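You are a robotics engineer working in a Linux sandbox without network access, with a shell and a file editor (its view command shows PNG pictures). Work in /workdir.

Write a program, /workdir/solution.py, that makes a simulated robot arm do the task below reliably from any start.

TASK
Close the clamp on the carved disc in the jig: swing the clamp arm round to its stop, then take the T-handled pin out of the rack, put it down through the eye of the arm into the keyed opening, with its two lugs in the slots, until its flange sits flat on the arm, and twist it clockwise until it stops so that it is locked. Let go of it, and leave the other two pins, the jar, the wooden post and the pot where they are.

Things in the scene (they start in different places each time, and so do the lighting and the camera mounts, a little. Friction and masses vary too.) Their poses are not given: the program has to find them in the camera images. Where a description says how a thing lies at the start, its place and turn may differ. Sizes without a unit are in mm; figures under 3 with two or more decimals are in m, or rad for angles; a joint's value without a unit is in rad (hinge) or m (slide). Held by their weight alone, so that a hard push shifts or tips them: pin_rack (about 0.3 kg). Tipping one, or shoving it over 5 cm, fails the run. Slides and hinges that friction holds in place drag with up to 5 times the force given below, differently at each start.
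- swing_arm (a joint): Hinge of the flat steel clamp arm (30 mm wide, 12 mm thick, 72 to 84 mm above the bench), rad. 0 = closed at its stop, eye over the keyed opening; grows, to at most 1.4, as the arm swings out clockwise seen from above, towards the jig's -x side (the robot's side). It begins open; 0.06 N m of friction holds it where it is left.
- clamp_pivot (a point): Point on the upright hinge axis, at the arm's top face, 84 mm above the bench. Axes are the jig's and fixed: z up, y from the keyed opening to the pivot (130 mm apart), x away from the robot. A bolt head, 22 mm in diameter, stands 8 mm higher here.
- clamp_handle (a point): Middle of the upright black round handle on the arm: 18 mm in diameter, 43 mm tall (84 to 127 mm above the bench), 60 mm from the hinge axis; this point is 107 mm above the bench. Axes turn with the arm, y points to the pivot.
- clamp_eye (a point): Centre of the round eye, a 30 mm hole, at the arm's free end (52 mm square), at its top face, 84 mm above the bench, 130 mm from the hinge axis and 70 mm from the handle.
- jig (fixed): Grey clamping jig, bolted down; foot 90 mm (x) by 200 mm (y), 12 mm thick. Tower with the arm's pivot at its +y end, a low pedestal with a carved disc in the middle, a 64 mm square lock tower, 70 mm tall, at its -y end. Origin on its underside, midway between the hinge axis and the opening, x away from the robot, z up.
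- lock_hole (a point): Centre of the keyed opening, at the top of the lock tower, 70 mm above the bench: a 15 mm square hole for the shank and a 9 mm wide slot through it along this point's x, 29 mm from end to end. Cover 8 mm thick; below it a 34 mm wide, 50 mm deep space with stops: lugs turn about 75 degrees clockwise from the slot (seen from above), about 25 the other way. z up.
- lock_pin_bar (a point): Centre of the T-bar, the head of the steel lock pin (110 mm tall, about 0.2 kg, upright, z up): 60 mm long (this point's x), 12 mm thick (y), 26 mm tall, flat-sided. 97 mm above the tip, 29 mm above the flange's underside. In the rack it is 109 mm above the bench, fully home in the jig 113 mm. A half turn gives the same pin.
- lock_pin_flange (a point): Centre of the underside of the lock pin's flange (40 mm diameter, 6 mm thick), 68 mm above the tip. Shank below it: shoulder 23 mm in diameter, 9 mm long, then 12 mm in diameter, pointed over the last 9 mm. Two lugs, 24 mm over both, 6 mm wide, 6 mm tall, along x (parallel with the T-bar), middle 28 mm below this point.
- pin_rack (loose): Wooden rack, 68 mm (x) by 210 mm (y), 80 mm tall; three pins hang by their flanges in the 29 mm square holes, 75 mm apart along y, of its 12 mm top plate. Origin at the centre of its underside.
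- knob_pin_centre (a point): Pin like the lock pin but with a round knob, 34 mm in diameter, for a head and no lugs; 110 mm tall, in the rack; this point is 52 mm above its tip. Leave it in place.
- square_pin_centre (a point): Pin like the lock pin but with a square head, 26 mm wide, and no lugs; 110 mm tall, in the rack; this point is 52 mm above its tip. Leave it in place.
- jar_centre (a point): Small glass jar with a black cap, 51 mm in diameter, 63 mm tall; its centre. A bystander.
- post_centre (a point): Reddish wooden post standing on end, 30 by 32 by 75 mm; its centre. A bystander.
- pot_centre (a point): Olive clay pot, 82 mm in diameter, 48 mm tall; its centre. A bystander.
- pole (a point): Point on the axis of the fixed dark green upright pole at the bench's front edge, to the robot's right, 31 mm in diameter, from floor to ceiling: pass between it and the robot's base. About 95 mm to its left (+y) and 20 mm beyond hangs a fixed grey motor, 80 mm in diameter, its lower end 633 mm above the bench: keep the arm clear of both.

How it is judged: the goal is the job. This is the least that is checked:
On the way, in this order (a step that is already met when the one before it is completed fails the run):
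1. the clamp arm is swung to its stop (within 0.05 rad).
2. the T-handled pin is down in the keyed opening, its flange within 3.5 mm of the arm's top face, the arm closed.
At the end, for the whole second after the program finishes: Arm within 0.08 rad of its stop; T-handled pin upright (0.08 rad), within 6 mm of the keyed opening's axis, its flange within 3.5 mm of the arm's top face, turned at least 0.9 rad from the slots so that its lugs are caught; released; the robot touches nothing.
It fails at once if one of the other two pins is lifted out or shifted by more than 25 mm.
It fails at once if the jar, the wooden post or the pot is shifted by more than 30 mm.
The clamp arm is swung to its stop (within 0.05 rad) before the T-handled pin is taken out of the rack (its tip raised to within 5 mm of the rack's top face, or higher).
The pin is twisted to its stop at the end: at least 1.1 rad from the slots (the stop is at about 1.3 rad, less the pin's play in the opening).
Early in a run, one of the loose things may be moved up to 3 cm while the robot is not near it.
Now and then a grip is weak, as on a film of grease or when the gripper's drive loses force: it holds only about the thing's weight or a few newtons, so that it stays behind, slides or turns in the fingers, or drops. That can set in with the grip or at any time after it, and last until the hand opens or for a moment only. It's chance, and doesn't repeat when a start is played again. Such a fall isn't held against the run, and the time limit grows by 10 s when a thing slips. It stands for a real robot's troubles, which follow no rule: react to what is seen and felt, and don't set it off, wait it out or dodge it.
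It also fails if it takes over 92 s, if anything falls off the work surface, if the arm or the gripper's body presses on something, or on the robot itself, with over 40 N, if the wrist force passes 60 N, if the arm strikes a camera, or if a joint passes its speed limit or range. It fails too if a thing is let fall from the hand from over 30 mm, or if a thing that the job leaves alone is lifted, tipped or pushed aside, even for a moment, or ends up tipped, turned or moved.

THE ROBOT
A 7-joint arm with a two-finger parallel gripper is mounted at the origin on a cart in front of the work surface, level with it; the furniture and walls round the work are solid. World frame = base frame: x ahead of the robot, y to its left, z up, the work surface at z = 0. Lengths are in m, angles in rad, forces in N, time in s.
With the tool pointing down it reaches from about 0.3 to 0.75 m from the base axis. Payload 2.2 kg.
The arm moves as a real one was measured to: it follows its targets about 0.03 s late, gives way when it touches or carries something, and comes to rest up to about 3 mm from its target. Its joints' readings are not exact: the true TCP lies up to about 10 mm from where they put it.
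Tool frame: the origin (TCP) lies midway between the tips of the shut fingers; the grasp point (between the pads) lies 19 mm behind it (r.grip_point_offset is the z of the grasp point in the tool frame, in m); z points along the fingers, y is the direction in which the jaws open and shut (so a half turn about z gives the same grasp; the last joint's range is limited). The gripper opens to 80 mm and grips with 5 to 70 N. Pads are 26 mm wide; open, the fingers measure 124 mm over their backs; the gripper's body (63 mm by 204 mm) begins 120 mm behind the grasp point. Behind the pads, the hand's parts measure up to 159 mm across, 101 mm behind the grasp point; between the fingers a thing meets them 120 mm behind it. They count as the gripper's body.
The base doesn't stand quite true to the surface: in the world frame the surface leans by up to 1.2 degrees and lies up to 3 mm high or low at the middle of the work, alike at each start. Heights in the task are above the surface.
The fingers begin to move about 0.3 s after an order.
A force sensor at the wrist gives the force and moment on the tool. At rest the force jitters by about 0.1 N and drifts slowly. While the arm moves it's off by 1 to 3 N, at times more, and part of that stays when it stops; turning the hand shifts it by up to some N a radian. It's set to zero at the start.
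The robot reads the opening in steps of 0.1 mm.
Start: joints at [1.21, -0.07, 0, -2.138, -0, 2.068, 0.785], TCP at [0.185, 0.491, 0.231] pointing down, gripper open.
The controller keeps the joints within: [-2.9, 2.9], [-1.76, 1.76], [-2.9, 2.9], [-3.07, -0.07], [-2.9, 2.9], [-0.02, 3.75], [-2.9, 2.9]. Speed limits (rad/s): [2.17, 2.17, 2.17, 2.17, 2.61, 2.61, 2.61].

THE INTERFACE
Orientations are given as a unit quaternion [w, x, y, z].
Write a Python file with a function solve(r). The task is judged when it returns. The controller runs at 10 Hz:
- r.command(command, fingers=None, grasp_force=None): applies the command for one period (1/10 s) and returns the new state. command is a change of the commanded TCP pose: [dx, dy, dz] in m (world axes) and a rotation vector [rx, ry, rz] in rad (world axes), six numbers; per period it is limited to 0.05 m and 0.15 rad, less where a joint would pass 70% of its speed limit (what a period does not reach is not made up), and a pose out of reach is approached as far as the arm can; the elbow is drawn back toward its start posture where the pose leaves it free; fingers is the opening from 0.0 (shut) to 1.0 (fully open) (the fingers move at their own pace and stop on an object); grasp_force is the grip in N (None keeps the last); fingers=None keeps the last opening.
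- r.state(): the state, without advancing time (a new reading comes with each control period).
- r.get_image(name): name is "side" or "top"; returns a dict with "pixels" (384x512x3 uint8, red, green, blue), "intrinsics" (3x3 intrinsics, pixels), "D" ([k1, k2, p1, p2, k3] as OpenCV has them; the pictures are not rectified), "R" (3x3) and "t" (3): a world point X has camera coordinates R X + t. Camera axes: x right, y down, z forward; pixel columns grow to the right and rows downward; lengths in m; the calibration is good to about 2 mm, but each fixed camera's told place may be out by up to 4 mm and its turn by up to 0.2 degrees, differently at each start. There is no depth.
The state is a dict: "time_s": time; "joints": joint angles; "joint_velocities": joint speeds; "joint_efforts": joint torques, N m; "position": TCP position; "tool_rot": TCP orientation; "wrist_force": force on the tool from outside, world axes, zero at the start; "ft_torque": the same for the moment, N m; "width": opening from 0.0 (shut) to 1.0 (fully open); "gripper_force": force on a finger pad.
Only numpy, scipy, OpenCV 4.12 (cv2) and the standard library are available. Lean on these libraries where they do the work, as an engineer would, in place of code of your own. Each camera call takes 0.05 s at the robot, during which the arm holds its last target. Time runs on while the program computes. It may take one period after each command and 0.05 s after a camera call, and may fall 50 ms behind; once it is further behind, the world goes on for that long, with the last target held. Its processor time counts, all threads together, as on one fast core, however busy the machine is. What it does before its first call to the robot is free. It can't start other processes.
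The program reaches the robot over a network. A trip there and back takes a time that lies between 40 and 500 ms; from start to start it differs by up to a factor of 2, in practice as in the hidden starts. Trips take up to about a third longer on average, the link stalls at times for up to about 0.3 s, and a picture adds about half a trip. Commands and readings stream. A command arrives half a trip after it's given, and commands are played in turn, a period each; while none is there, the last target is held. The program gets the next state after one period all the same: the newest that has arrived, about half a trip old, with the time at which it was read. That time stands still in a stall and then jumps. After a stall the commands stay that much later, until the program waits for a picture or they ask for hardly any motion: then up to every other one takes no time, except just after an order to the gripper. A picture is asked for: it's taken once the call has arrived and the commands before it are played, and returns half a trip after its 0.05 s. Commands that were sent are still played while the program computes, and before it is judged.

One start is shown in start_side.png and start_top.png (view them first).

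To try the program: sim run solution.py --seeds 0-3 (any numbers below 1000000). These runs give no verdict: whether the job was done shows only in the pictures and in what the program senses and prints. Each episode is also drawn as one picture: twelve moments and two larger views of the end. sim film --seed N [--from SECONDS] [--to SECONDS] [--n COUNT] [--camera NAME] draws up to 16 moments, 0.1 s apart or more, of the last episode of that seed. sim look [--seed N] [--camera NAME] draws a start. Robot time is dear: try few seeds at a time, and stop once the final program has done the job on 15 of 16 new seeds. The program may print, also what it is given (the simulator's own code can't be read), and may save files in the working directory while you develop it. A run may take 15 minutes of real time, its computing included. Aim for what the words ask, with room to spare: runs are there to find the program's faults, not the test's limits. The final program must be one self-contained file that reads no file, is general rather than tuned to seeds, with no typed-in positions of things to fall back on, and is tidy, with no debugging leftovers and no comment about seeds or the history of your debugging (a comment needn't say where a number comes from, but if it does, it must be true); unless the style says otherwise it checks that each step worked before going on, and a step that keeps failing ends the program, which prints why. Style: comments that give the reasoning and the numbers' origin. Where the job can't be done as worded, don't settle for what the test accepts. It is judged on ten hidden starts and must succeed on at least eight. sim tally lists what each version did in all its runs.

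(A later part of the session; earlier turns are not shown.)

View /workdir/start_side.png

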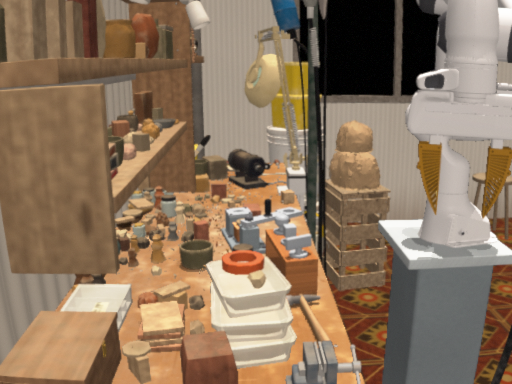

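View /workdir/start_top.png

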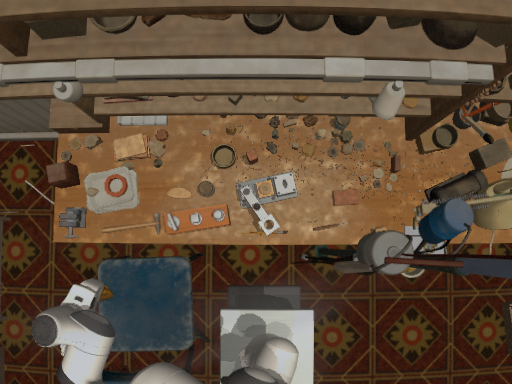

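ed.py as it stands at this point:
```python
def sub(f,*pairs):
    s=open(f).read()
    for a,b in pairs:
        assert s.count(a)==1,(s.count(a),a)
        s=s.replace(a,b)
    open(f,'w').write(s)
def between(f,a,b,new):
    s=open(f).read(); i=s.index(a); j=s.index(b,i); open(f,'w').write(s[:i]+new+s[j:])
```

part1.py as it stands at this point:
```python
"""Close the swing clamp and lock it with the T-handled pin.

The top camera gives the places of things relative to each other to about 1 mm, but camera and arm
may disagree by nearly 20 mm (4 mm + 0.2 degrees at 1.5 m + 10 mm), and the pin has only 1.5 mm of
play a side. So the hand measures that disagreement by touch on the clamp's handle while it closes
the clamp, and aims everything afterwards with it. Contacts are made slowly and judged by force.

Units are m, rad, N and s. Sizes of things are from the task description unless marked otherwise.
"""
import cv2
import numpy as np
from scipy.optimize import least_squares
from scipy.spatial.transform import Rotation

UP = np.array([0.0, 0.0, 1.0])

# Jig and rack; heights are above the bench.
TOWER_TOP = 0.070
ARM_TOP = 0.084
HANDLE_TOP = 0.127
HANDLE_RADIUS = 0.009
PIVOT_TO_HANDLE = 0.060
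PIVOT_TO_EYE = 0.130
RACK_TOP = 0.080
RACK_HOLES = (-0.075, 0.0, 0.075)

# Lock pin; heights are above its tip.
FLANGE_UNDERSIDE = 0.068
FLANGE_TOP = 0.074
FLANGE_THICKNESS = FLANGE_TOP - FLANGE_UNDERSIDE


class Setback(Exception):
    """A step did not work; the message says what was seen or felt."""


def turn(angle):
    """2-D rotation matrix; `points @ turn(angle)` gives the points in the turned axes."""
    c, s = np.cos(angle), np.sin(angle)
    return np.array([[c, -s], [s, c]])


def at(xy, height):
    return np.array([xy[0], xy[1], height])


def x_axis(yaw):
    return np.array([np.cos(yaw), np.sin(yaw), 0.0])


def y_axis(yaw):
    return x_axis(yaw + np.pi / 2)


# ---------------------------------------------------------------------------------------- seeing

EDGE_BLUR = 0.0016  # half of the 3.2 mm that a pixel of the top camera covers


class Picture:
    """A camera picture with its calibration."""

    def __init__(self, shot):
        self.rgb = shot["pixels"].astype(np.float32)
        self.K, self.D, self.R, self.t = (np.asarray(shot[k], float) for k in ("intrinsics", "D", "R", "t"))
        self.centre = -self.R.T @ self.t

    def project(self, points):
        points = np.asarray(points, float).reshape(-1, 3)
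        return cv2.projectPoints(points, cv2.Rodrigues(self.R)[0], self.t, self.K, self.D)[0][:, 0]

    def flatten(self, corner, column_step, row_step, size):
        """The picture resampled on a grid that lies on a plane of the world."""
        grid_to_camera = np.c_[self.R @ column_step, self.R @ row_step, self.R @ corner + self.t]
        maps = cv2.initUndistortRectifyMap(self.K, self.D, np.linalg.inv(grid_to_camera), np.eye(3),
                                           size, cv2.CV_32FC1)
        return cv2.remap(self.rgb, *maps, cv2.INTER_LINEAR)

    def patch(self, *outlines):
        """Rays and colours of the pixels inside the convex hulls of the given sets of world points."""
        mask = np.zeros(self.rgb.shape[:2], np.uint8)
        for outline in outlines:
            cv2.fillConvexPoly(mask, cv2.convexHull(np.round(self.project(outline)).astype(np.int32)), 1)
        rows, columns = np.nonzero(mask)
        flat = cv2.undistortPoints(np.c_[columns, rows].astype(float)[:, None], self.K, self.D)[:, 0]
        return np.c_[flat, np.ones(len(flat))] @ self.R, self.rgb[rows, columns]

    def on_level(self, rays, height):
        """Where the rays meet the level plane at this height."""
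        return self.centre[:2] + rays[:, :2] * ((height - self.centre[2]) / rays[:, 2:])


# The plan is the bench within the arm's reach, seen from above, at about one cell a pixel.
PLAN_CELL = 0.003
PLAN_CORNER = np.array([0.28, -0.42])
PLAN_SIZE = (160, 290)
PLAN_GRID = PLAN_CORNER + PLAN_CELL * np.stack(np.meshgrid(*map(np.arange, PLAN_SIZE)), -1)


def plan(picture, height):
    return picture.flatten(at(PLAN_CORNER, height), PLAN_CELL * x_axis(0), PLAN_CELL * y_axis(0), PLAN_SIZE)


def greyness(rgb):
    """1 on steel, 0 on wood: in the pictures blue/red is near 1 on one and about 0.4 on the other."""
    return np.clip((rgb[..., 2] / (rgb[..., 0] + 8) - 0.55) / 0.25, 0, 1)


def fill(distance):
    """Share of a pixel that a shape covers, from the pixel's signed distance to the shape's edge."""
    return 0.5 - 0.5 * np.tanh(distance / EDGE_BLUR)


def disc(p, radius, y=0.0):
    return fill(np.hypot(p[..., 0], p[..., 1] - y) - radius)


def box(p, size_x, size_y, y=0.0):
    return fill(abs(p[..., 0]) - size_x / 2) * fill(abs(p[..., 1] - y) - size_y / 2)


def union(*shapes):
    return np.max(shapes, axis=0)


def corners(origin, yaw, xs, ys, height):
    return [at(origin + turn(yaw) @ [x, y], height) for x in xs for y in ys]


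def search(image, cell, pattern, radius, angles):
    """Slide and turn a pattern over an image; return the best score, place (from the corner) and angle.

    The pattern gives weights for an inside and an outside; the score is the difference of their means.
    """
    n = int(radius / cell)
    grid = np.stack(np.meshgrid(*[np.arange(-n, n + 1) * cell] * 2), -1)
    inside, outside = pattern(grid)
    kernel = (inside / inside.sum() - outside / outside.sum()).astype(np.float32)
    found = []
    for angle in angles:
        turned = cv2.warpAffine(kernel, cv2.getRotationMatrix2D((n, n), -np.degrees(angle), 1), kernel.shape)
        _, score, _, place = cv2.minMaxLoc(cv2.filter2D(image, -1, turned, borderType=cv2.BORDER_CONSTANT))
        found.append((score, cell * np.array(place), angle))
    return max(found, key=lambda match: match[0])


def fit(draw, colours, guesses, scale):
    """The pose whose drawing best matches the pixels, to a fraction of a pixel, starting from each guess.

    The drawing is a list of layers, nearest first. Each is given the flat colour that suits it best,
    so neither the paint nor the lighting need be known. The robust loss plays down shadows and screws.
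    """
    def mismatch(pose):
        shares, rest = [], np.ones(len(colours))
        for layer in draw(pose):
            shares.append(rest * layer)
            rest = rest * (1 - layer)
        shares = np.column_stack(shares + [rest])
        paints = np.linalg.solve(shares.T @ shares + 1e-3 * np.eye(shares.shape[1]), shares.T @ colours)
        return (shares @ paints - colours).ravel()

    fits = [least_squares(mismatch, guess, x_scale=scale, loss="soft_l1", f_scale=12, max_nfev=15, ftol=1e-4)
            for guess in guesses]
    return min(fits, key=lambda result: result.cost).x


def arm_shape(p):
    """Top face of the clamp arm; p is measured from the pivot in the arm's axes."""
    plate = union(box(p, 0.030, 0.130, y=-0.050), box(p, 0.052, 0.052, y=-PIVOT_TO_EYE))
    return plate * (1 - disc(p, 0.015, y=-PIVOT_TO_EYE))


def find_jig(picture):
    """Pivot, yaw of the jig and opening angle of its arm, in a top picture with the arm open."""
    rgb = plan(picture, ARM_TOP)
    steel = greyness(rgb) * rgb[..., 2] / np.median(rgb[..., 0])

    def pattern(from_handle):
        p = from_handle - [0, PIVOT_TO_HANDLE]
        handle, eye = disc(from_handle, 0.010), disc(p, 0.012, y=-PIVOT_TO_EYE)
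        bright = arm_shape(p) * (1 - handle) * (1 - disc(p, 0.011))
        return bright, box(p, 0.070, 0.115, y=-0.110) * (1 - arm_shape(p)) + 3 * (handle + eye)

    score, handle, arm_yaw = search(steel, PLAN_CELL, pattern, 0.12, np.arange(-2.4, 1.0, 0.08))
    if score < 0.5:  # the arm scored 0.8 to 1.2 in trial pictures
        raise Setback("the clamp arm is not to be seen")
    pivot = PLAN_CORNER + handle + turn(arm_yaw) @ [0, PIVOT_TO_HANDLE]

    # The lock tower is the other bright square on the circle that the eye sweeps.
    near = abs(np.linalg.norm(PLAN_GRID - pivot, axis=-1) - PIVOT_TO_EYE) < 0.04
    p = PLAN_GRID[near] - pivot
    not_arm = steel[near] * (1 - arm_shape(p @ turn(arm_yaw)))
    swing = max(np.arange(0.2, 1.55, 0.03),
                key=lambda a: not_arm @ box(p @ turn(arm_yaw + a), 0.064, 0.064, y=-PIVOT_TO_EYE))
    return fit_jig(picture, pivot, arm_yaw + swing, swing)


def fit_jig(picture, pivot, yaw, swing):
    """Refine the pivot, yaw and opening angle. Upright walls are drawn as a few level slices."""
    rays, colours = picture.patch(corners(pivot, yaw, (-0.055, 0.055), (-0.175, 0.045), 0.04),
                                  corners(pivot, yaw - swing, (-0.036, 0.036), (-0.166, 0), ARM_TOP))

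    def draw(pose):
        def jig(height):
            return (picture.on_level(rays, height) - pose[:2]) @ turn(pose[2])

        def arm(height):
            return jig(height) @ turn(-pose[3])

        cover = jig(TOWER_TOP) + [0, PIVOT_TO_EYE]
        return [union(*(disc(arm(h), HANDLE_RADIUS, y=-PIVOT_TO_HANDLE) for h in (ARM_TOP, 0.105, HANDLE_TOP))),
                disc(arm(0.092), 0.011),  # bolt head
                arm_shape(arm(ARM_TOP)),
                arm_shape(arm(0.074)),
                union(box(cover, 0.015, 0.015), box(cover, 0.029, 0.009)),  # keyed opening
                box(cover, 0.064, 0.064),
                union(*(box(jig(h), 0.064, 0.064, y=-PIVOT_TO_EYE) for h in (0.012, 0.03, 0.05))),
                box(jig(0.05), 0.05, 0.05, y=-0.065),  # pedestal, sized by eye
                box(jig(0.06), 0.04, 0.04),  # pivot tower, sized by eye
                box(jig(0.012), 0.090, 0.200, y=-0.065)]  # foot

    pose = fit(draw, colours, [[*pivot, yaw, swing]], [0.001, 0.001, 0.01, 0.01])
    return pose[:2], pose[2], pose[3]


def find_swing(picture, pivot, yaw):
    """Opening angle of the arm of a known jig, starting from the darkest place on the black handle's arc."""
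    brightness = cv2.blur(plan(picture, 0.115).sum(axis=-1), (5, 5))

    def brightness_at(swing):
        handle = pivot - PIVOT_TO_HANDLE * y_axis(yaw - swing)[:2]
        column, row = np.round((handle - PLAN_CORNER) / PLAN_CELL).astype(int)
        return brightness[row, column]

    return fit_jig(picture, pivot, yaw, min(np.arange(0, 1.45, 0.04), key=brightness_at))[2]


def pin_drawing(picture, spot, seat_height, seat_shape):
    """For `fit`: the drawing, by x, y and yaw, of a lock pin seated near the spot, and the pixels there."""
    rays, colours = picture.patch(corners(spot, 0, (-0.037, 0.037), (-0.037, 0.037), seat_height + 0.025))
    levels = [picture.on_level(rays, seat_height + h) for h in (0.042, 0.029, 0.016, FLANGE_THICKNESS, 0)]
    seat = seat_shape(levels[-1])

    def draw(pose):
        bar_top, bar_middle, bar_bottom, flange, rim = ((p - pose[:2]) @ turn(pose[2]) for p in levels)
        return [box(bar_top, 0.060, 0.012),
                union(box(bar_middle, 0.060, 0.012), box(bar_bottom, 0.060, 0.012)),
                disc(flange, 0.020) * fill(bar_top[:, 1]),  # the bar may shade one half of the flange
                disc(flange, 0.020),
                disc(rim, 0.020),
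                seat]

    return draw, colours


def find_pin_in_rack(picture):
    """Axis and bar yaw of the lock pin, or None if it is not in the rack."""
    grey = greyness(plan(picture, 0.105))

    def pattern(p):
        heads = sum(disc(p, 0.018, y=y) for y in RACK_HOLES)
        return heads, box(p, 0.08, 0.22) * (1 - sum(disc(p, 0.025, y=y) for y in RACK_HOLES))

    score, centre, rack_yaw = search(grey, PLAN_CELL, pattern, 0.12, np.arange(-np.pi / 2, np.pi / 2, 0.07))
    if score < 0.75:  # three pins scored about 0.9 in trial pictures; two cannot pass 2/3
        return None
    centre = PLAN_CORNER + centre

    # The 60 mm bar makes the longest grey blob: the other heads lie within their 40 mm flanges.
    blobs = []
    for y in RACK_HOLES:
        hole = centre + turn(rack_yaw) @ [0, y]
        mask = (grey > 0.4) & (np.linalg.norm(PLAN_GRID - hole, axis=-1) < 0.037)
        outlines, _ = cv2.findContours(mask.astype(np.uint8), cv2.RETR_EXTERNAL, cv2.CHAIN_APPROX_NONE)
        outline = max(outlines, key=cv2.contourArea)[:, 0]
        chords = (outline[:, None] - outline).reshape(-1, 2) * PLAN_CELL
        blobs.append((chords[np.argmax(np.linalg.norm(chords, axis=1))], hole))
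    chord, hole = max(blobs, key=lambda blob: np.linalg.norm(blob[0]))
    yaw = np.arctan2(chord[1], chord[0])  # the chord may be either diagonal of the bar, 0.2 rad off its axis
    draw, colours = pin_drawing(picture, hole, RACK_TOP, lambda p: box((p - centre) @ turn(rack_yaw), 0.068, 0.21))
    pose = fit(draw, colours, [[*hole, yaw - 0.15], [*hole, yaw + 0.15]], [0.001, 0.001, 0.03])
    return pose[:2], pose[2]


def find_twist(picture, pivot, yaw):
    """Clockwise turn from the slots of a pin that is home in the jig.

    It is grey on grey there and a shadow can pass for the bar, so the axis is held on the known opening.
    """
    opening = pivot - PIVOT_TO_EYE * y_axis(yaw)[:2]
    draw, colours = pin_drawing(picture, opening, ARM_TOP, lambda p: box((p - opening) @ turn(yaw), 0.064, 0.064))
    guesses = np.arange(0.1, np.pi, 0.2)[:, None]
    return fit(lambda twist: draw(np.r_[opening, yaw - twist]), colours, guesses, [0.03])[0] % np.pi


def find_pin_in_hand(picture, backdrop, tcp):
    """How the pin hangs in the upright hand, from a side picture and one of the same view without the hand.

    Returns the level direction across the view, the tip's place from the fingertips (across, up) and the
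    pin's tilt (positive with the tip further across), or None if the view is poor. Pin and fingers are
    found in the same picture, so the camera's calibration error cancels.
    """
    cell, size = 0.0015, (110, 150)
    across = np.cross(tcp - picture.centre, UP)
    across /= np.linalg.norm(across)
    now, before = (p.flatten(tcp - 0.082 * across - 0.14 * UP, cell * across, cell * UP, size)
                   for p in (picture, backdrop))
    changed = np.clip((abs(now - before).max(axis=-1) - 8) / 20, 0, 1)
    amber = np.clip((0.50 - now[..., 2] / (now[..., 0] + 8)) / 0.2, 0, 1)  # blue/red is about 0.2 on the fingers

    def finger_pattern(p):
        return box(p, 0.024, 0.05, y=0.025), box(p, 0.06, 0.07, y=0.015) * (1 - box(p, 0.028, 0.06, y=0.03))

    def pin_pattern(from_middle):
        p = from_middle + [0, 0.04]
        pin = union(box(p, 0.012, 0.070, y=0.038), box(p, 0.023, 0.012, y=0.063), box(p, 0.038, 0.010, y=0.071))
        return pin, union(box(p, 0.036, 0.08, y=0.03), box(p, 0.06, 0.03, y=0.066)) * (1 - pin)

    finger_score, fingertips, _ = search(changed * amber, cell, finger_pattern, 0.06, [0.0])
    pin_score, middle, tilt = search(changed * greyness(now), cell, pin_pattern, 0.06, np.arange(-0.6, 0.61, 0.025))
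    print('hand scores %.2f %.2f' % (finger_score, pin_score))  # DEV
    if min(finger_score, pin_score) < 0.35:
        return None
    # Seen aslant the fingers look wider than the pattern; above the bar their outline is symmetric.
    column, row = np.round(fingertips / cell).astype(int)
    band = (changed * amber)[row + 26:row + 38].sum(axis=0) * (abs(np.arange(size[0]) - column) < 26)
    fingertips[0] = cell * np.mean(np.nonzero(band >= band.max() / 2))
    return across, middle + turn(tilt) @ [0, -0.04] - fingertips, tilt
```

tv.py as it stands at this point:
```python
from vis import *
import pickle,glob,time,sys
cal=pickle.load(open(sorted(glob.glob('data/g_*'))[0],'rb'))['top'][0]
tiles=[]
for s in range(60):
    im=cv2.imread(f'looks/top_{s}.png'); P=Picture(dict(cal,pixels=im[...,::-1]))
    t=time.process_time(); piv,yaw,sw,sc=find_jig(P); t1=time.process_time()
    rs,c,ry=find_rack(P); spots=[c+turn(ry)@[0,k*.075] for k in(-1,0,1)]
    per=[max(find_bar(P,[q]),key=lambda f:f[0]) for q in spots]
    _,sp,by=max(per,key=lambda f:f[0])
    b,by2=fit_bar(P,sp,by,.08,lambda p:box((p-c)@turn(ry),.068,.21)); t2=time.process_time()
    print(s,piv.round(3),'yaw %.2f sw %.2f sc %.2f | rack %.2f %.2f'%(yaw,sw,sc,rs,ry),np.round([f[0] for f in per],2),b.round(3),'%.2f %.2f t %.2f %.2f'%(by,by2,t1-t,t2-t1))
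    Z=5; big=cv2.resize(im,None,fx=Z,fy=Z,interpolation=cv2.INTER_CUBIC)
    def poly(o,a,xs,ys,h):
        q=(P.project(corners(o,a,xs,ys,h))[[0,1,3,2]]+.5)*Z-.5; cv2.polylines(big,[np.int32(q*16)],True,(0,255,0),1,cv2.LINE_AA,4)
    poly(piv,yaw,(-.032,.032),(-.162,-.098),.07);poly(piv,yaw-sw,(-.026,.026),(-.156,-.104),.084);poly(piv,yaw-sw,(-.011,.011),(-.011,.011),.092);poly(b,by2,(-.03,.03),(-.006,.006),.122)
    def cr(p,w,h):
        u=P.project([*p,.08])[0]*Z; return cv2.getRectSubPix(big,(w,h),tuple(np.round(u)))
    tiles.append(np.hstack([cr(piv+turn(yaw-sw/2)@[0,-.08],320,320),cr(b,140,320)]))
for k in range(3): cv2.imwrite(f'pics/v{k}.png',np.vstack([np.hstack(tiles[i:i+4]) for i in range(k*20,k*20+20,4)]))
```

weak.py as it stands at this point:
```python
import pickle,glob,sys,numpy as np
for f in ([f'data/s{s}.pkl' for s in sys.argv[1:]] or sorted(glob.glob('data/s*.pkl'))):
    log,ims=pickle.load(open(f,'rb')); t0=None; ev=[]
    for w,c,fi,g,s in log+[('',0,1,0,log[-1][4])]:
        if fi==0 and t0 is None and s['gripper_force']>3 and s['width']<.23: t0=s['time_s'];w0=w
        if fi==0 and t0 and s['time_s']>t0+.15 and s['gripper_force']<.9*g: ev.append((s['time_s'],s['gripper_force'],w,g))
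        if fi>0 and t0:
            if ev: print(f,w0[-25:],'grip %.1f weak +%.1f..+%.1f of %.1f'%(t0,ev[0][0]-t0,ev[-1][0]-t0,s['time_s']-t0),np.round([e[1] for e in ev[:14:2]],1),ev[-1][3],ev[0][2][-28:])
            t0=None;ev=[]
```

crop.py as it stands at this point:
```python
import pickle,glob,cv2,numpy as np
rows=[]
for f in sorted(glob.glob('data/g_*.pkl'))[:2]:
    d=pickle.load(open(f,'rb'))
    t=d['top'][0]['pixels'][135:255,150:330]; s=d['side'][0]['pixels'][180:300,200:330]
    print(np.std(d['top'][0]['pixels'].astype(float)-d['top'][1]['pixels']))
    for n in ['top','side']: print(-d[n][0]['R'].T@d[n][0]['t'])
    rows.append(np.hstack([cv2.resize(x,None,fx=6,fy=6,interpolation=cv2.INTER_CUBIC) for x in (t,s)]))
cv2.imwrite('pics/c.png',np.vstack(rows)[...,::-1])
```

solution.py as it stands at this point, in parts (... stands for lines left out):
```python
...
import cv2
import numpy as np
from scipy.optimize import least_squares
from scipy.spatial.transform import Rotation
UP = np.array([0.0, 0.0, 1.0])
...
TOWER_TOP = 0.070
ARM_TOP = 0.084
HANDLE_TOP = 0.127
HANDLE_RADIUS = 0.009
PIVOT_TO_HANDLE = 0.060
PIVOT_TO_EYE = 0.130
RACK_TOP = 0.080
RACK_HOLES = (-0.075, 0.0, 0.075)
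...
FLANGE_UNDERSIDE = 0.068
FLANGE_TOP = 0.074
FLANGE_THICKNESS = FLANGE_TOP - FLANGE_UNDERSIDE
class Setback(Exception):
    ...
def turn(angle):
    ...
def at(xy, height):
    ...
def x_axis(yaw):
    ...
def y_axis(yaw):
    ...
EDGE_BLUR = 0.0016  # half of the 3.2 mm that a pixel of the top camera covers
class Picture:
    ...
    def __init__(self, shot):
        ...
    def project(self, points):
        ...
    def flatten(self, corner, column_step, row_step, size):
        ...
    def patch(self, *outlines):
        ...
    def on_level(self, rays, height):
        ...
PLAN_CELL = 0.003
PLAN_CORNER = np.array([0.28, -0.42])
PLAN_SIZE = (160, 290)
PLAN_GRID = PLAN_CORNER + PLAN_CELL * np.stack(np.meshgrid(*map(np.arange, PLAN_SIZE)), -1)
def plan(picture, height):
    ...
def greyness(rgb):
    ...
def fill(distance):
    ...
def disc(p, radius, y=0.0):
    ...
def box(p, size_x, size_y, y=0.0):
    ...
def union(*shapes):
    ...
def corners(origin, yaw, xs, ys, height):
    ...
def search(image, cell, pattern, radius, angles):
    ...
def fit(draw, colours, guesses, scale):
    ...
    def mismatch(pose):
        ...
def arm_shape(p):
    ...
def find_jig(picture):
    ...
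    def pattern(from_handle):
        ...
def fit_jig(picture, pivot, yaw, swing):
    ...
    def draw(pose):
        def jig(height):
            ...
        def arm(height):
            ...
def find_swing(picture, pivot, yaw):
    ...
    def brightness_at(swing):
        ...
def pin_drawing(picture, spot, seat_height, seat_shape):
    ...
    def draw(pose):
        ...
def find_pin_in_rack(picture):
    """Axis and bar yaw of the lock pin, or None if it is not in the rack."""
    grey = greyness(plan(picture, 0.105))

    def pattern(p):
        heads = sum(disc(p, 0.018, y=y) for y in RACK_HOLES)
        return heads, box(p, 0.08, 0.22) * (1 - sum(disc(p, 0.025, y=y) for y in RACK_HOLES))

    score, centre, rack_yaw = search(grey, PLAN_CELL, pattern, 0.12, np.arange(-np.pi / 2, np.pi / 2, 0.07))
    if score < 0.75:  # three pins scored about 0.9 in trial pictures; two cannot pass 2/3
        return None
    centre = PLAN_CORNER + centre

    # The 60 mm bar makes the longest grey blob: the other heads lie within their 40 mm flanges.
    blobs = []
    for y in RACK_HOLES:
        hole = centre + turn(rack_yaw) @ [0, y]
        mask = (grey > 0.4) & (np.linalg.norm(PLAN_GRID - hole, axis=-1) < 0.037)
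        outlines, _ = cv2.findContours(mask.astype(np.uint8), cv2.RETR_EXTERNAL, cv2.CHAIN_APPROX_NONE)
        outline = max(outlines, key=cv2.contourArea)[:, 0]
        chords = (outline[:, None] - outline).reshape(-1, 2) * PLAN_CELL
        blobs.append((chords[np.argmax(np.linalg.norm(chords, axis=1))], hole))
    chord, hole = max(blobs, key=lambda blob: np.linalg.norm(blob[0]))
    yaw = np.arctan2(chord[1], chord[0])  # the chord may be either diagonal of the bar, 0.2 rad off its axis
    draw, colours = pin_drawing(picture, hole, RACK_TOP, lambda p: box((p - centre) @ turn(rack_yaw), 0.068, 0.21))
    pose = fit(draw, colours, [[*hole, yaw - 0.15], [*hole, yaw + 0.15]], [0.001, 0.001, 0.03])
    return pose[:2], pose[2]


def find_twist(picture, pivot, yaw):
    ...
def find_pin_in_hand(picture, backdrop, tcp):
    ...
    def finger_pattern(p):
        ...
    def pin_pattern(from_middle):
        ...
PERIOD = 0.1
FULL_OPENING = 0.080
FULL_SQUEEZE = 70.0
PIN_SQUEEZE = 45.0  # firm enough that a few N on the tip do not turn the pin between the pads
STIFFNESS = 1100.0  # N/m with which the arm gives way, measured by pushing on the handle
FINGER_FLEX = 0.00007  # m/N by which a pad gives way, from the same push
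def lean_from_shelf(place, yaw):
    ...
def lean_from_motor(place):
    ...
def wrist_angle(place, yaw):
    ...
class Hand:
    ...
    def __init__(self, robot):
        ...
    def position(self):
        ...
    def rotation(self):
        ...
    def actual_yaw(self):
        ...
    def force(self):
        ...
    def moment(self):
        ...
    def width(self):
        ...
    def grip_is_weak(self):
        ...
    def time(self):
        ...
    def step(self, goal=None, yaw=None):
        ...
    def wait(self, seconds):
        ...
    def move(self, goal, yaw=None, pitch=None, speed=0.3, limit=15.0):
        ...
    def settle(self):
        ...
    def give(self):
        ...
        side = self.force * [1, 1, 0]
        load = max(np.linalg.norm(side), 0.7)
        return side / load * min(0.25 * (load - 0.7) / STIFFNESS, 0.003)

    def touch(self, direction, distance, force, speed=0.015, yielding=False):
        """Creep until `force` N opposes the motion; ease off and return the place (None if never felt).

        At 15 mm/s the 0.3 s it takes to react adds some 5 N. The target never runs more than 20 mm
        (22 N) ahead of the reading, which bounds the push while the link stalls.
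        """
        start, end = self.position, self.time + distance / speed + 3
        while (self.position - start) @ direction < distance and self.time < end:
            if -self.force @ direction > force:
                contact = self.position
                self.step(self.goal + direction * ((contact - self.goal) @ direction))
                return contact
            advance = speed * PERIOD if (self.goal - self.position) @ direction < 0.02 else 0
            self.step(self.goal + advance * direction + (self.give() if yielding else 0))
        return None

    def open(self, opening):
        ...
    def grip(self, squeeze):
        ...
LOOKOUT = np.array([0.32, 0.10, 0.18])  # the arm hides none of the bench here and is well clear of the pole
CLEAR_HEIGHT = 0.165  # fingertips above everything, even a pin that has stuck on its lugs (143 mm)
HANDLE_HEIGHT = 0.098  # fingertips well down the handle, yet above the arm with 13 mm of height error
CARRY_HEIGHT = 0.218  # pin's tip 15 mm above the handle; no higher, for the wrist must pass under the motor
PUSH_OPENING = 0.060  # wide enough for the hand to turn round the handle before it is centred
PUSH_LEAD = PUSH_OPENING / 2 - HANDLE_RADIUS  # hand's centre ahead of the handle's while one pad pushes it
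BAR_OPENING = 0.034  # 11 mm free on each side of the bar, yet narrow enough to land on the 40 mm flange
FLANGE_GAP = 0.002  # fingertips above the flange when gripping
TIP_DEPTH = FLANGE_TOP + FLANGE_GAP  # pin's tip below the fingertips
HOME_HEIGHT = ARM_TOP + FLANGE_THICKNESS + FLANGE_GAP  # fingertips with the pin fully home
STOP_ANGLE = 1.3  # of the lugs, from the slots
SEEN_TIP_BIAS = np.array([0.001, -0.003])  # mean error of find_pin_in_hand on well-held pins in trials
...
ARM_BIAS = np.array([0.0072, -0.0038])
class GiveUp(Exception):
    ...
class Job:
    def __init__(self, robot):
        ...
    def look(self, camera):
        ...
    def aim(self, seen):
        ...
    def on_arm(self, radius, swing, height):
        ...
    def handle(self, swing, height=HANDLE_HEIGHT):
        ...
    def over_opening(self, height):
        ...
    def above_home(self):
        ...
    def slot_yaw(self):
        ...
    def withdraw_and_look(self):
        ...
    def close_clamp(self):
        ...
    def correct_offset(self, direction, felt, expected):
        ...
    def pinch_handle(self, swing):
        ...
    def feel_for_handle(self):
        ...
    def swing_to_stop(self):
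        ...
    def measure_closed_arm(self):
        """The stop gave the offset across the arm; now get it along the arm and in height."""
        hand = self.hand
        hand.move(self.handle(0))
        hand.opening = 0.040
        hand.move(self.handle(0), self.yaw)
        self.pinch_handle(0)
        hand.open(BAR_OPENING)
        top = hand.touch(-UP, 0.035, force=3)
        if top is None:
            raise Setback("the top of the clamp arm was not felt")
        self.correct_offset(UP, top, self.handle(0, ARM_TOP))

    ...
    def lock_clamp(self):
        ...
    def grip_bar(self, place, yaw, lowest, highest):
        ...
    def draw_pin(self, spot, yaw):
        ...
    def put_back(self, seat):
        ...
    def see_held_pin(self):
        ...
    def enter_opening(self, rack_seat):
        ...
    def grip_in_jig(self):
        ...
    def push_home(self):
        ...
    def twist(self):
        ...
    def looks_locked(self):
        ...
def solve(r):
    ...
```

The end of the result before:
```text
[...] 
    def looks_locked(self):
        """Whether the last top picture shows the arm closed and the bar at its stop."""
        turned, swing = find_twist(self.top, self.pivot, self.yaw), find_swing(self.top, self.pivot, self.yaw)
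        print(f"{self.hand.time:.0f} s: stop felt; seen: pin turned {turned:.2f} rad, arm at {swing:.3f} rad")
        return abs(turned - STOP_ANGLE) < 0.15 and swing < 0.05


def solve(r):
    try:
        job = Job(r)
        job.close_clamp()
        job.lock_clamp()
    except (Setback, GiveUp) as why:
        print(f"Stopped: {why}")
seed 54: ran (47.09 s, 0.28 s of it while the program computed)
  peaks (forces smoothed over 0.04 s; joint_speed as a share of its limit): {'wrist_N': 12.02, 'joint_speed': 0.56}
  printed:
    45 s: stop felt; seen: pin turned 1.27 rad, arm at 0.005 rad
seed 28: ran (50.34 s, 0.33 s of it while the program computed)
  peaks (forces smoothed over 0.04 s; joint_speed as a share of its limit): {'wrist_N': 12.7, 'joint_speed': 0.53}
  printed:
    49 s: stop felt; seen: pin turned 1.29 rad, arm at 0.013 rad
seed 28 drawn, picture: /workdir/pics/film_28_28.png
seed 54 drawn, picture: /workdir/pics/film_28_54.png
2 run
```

```bash
cd /workdir; python3 - <<'E'
import pickle,glob
src=open('part1.py').read().replace("    chord, hole = max(","    L.append(sorted(np.linalg.norm(b[0]) for b in blobs))\n    chord, hole = max(").replace("    if score < 0.75:","    S.append(score)\n    if score < 0.75:").replace("    if score < 0.5:","    J.append(score)\n    if score < 0.5:")
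L=[];S=[];J=[];exec(src)
cal=pickle.load(open(sorted(glob.glob('data/g_*'))[0],'rb'))['top'][0]
for s in range(60): P=Picture(dict(cal,pixels=cv2.imread(f'looks/top_{s}.png')[...,::-1])); find_pin_in_rack(P); find_jig(P)
print(np.min(L,0),np.max(L,0),min(S),max(S),min(J),max(J)); S.clear()
for f in sorted(glob.glob('data/s*.pkl')): find_pin_in_rack(Picture(pickle.load(open(f,'rb'))[1][-1][3]))
print(np.round(S,2))
E
```

```text
[0.03661967 0.03710795 0.05531727] [0.04242641 0.04326662 0.06307139] 0.8608716130256653 0.953337550163269 0.7695364952087402 1.1132423877716064
[0.62 0.65 0.65 0.73 0.65 0.65 0.72 0.7  0.69 0.64 0.66 0.64 0.63 0.64
 0.71 0.68 0.69 0.93 0.64 0.64 0.71 0.64]
```

```bash
cd /workdir; python3 - <<'E'
from ed import *
sub('part1.py',("if score < 0.75:  # three pins scored about 0.9 in trial pictures; two cannot pass 2/3","if score < 0.77:  # in trial pictures three pins scored 0.86 or more, two at most 0.73"),
("    yaw = np.arctan2(chord[1]","    if np.linalg.norm(chord) < 0.05:\n        return None\n    yaw = np.arctan2(chord[1]"))
sub('part2.py',("""adds some 5 N. The target never runs more than 20 mm
        (22 N) ahead of the reading,""","""adds some 5 N. The target never runs more than 20 mm
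        ahead of the reading,"""),("hand.touch(-UP, 0.035, force=3)","hand.touch(-UP, 0.035, force=4)  # above the sensor's usual error in motion"))
E
cat part1.py part2.py | grep -v '# DEV' > solution.py; sim run solution.py --seeds 1000-1007 | grep -v drawn | sed 's/(forces.*limit)//'; sim tally | tail -2
```

```text
seed 1000: ran (47.5 s, 0.29 s of it while the program computed)
  peaks : {'wrist_N': 11.02, 'joint_speed': 0.49}
  printed:
    46 s: stop felt; seen: pin turned 1.28 rad, arm at 0.008 rad
seed 1001: ran (47.9 s, 0.41 s of it while the program computed)
  peaks : {'wrist_N': 16.9, 'joint_speed': 0.54}
  printed:
    46 s: stop felt; seen: pin turned 1.25 rad, arm at 0.005 rad
seed 1002: ran (46.78 s, 0.34 s of it while the program computed)
  peaks : {'wrist_N': 13.27, 'joint_speed': 0.49}
  printed:
    45 s: stop felt; seen: pin turned 1.28 rad, arm at 0.004 rad
seed 1003: ran (47.14 s, 0.33 s of it while the program computed)
  peaks : {'wrist_N': 14.15, 'joint_speed': 0.52}
  printed:
    27 s: the grip feels weak, taking hold again
    46 s: stop felt; seen: pin turned 1.28 rad, arm at 0.003 rad
seed 1004: ran (45.34 s, 0.28 s of it while the program computed)
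  peaks : {'wrist_N': 12.6, 'joint_speed': 0.53}
  printed:
    44 s: stop felt; seen: pin turned 1.24 rad, arm at 0.012 rad
seed 1005: ran (46.53 s, 0.23 s of it while the program computed)
  peaks : {'wrist_N': 10.76, 'joint_speed': 0.49}
  printed:
    45 s: stop felt; seen: pin turned 1.28 rad, arm at 0.006 rad
seed 1006: ran (48.23 s, 0.28 s of it while the program computed)
  peaks : {'wrist_N': 11.91, 'joint_speed': 0.49}
  printed:
    47 s: stop felt; seen: pin turned 1.28 rad, arm at 0.008 rad
seed 1007: ran (47.69 s, 0.29 s of it while the program computed)
  peaks : {'wrist_N': 13.25, 'joint_speed': 0.49}
  printed:
    46 s: stop felt; seen: pin turned 1.28 rad, arm at 0.008 rad
8 run
version 11, solution.py: 2 runs, on seeds 28,54; peak wrist force 13 N, highest fall 0 mm, largest shift of a thing to be left alone 0 mm
version 12, solution.py as it stands: 8 runs, on seeds 1000-1007; peak wrist force 17 N, highest fall 0 mm, largest shift of a thing to be left alone 0 mm
```

```bash
cd /workdir; sim run solution.py --seeds 1008-1015 | grep -v drawn | sed 's/(forces.*limit)//'; sim tally; python3 - <<'E'
import cv2,glob,numpy as np
t=[]
for s in range(1000,1016):
    f=glob.glob(f'pics/film_*_{s}.png')
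    if not f: print('no picture',s); continue
    im=cv2.resize(cv2.imread(f[0])[825:960,180:410],None,fx=2,fy=2,interpolation=cv2.INTER_CUBIC); cv2.putText(im,str(s),(5,20),0,.6,(0,255,0),2); t.append(im)
t+=[t[0]*0]*(-len(t)%4)
cv2.imwrite('pics/c.png',np.vstack([np.hstack(t[i:i+4]) for i in range(0,len(t),4)]))
E
grep -n -i -E "seed|DEV|open\(.*['\"]" solution.py
```

View /workdir/pics/c.png

```text
seed 1008: ran (44.83 s, 0.28 s of it while the program computed)
  peaks : {'wrist_N': 11.1, 'joint_speed': 0.5}
  printed:
    43 s: stop felt; seen: pin turned 1.28 rad, arm at 0.007 rad
seed 1009: ran (46.34 s, 0.29 s of it while the program computed)
  peaks : {'wrist_N': 10.79, 'joint_speed': 0.5}
  printed:
    45 s: stop felt; seen: pin turned 1.28 rad, arm at 0.005 rad
seed 1010: ran (48.23 s, 0.23 s of it while the program computed)
  peaks : {'wrist_N': 14.98, 'joint_speed': 0.5}
  printed:
    47 s: stop felt; seen: pin turned 1.27 rad, arm at 0.006 rad
seed 1011: ran (47.34 s, 0.27 s of it while the program computed)
  peaks : {'wrist_N': 12.22, 'joint_speed': 0.53}
  printed:
    32 s: the grip has weakened, squeezing harder
    46 s: stop felt; seen: pin turned 1.26 rad, arm at 0.006 rad
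seed 1012: ran (46.42 s, 0.24 s of it while the program computed)
  peaks : {'wrist_N': 10.41, 'joint_speed': 0.5}
  printed:
    45 s: stop felt; seen: pin turned 1.30 rad, arm at 0.008 rad
seed 1013: ran (47.1 s, 0.2 s of it while the program computed)
  peaks : {'wrist_N': 11.48, 'joint_speed': 0.55}
  printed:
    45 s: stop felt; seen: pin turned 1.28 rad, arm at -0.002 rad
seed 1014: ran (46.47 s, 0.23 s of it while the program computed)
  peaks : {'wrist_N': 12.67, 'joint_speed': 0.5}
  printed:
    45 s: stop felt; seen: pin turned 1.29 rad, arm at 0.004 rad
seed 1015: ran (48.91 s, 0.23 s of it while the program computed)
  peaks : {'wrist_N': 12.91, 'joint_speed': 0.5}
  printed:
    47 s: stop felt; seen: pin turned 1.27 rad, arm at 0.000 rad
8 run
version 1, grab.py: 2 runs, on seeds 0-1; peak wrist force 0 N, highest fall 0 mm, largest shift of a thing to be left alone 0 mm
version 2, probe.py: 1 runs, on seeds 1; peak wrist force 20 N, highest fall 0 mm, largest shift of a thing to be left alone 0 mm
version 3, dev.py: 3 runs, on seeds 1-3; peak wrist force 12 N, highest fall 0 mm, largest shift of a thing to be left alone 1 mm
version 4, dev.py: 4 runs, on seeds 0,16,41,46; peak wrist force 17 N, highest fall 0 mm, largest shift of a thing to be left alone 2 mm
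version 5, dev.py: 9 runs, on seeds 4-11,16; peak wrist force 16 N, highest fall 0 mm, largest shift of a thing to be left alone 6 mm
version 6, dev.py: 1 runs, on seeds 12; peak wrist force 11 N, highest fall 0 mm, largest shift of a thing to be left alone 0 mm
version 7, dev.py: 1 runs, on seeds 13; peak wrist force 12 N, highest fall 0 mm, largest shift of a thing to be left alone 0 mm
version 8, dev.py: 1 runs, on seeds 14; peak wrist force 11 N, highest fall 0 mm, largest shift of a thing to be left alone 0 mm
version 9, dev.py: 1 runs, on seeds 15; peak wrist force 12 N, highest fall 43 mm, largest shift of a thing to be left alone 0 mm
version 10, dev.py: 3 runs, on seeds 27,37,54; peak wrist force 12 N, highest fall 0 mm, largest shift of a thing to be left alone 1 mm
version 11, solution.py: 2 runs, on seeds 28,54; peak wrist force 13 N, highest fall 0 mm, largest shift of a thing to be left alone 0 mm
version 12, solution.py as it stands: 16 runs, on seeds 1000-1015; peak wrist force 17 N, highest fall 0 mm, largest shift of a thing to be left alone 0 mm
```

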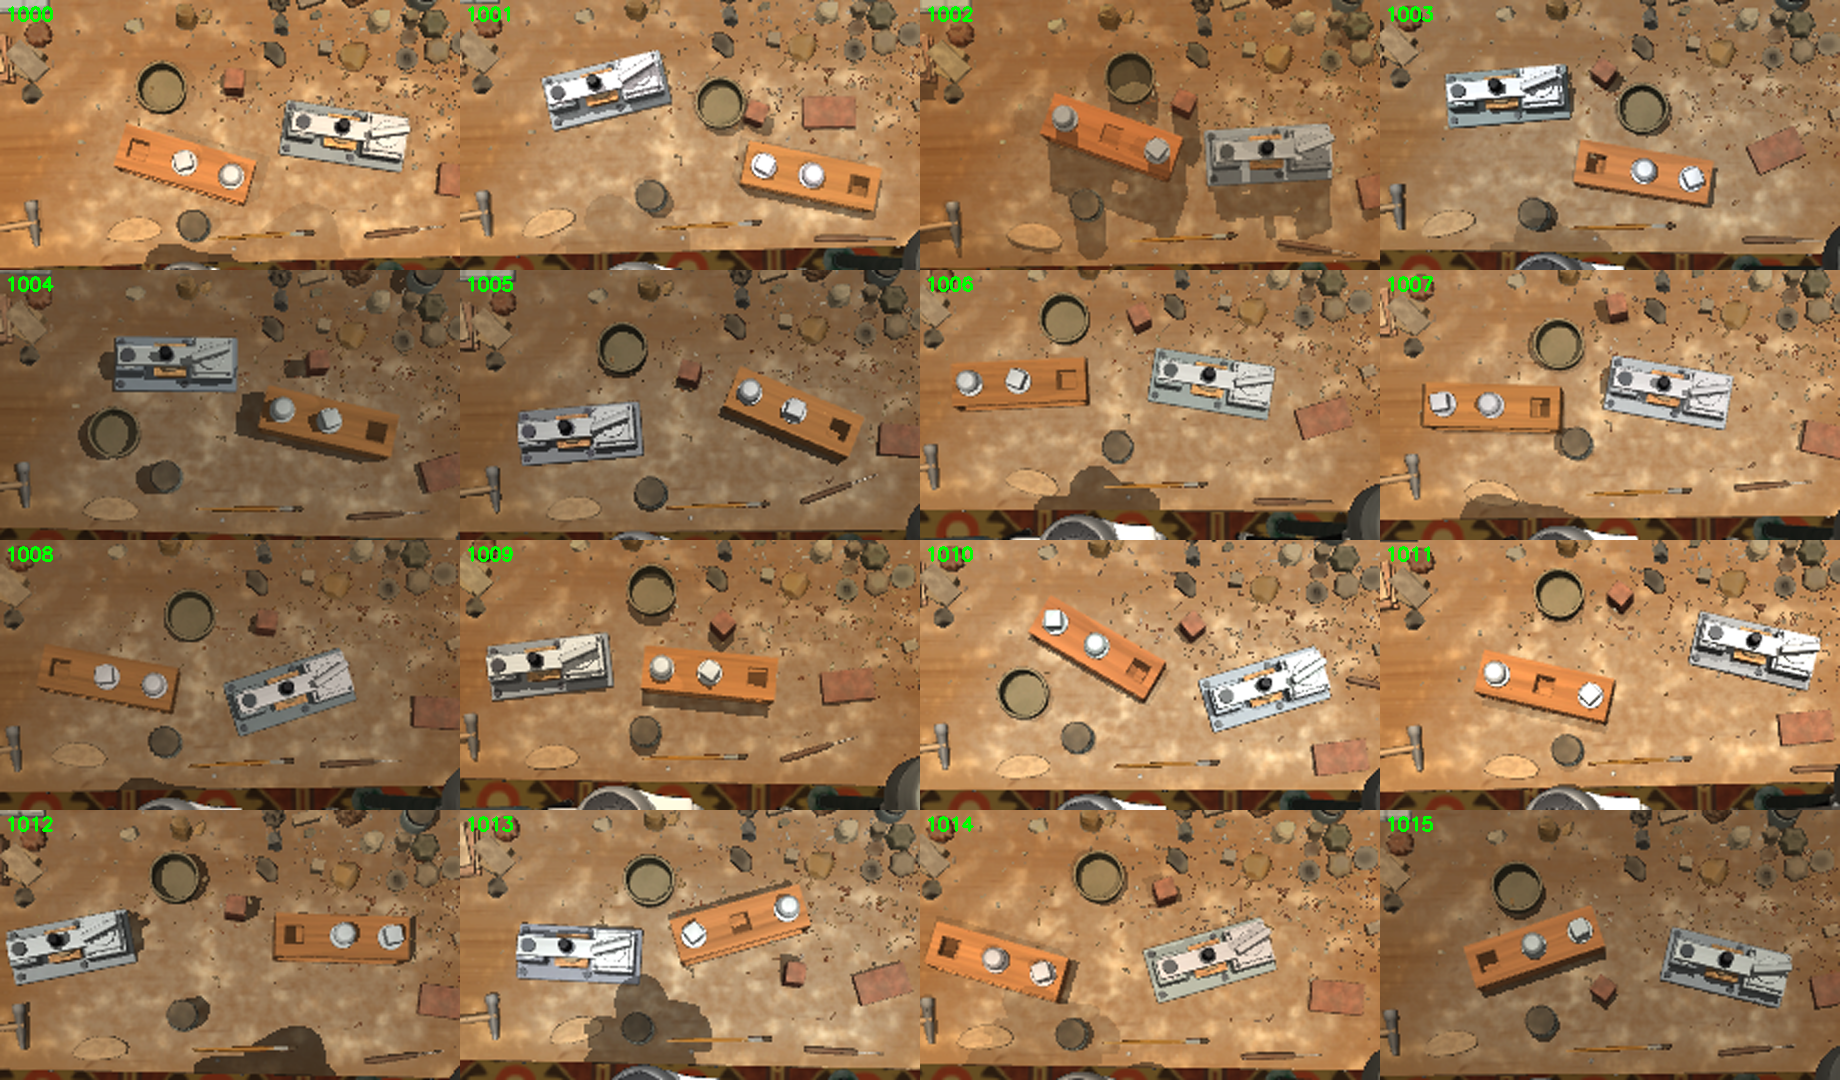

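```bash
cd /workdir; for s in 1001 1004; do t=$([ $s = 1001 ] && echo 42.4 || echo 40.0); p=$(sim film --seed $s --from $t --to $t --n 1 --camera side | awk '{print $2}'); cp $p pics/t_$s.png; done; python3 - <<'E'
import cv2,glob,numpy as np
r=[]
for s in (1001,1004):
    a=cv2.imread(glob.glob(f'pics/film_*_{s}.png')[0])[900:1020,770:890]; b=cv2.imread(f'pics/t_{s}.png'); print(b.shape)
    r.append(np.hstack([cv2.resize(a,(720,720),interpolation=cv2.INTER_CUBIC),cv2.resize(b,(960,720),interpolation=cv2.INTER_CUBIC)]))
cv2.imwrite('pics/c.png',np.vstack(r))
E
```

View /workdir/pics/c.png

```text
(450, 1200, 3)
(450, 1200, 3)
```

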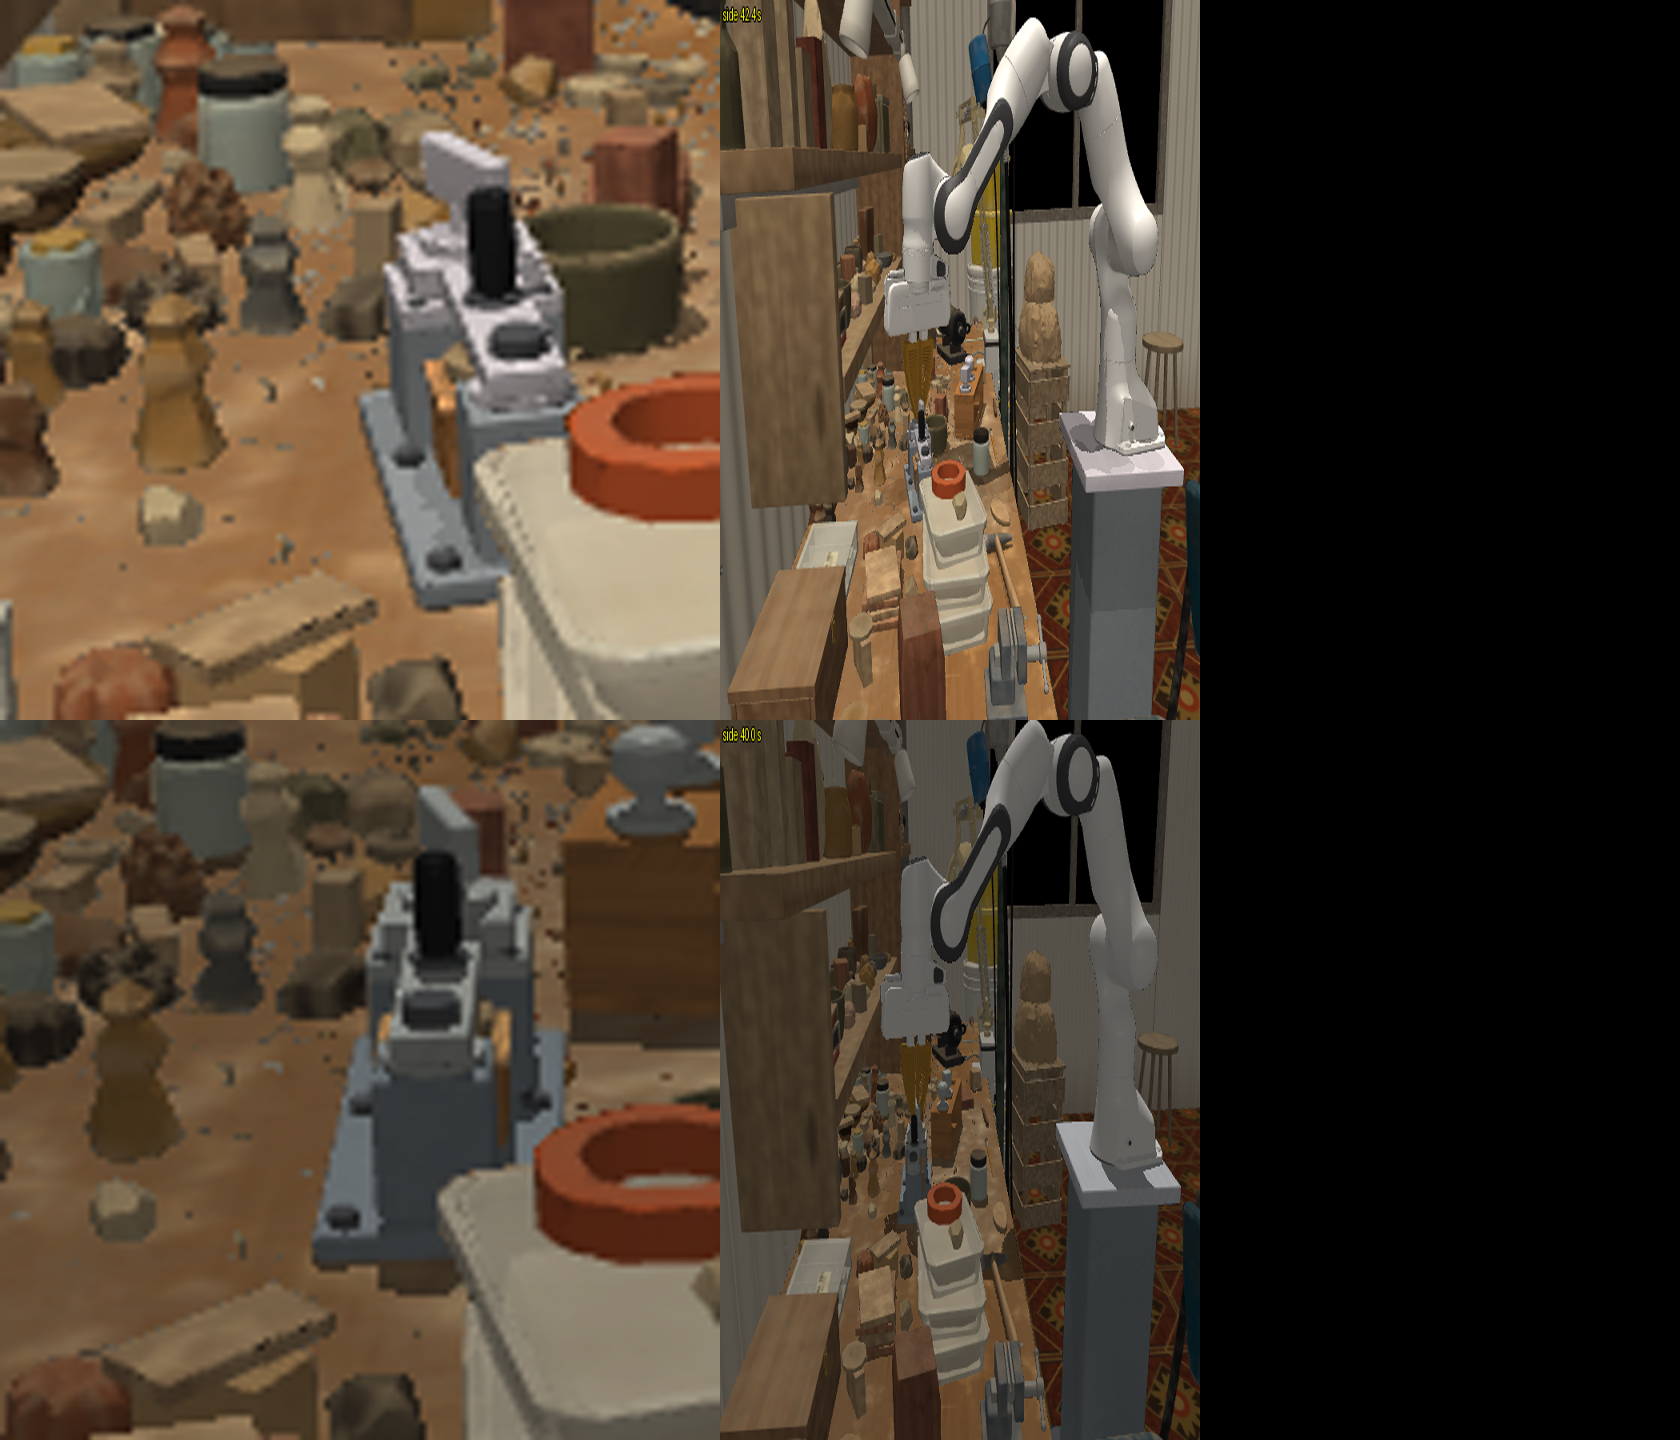

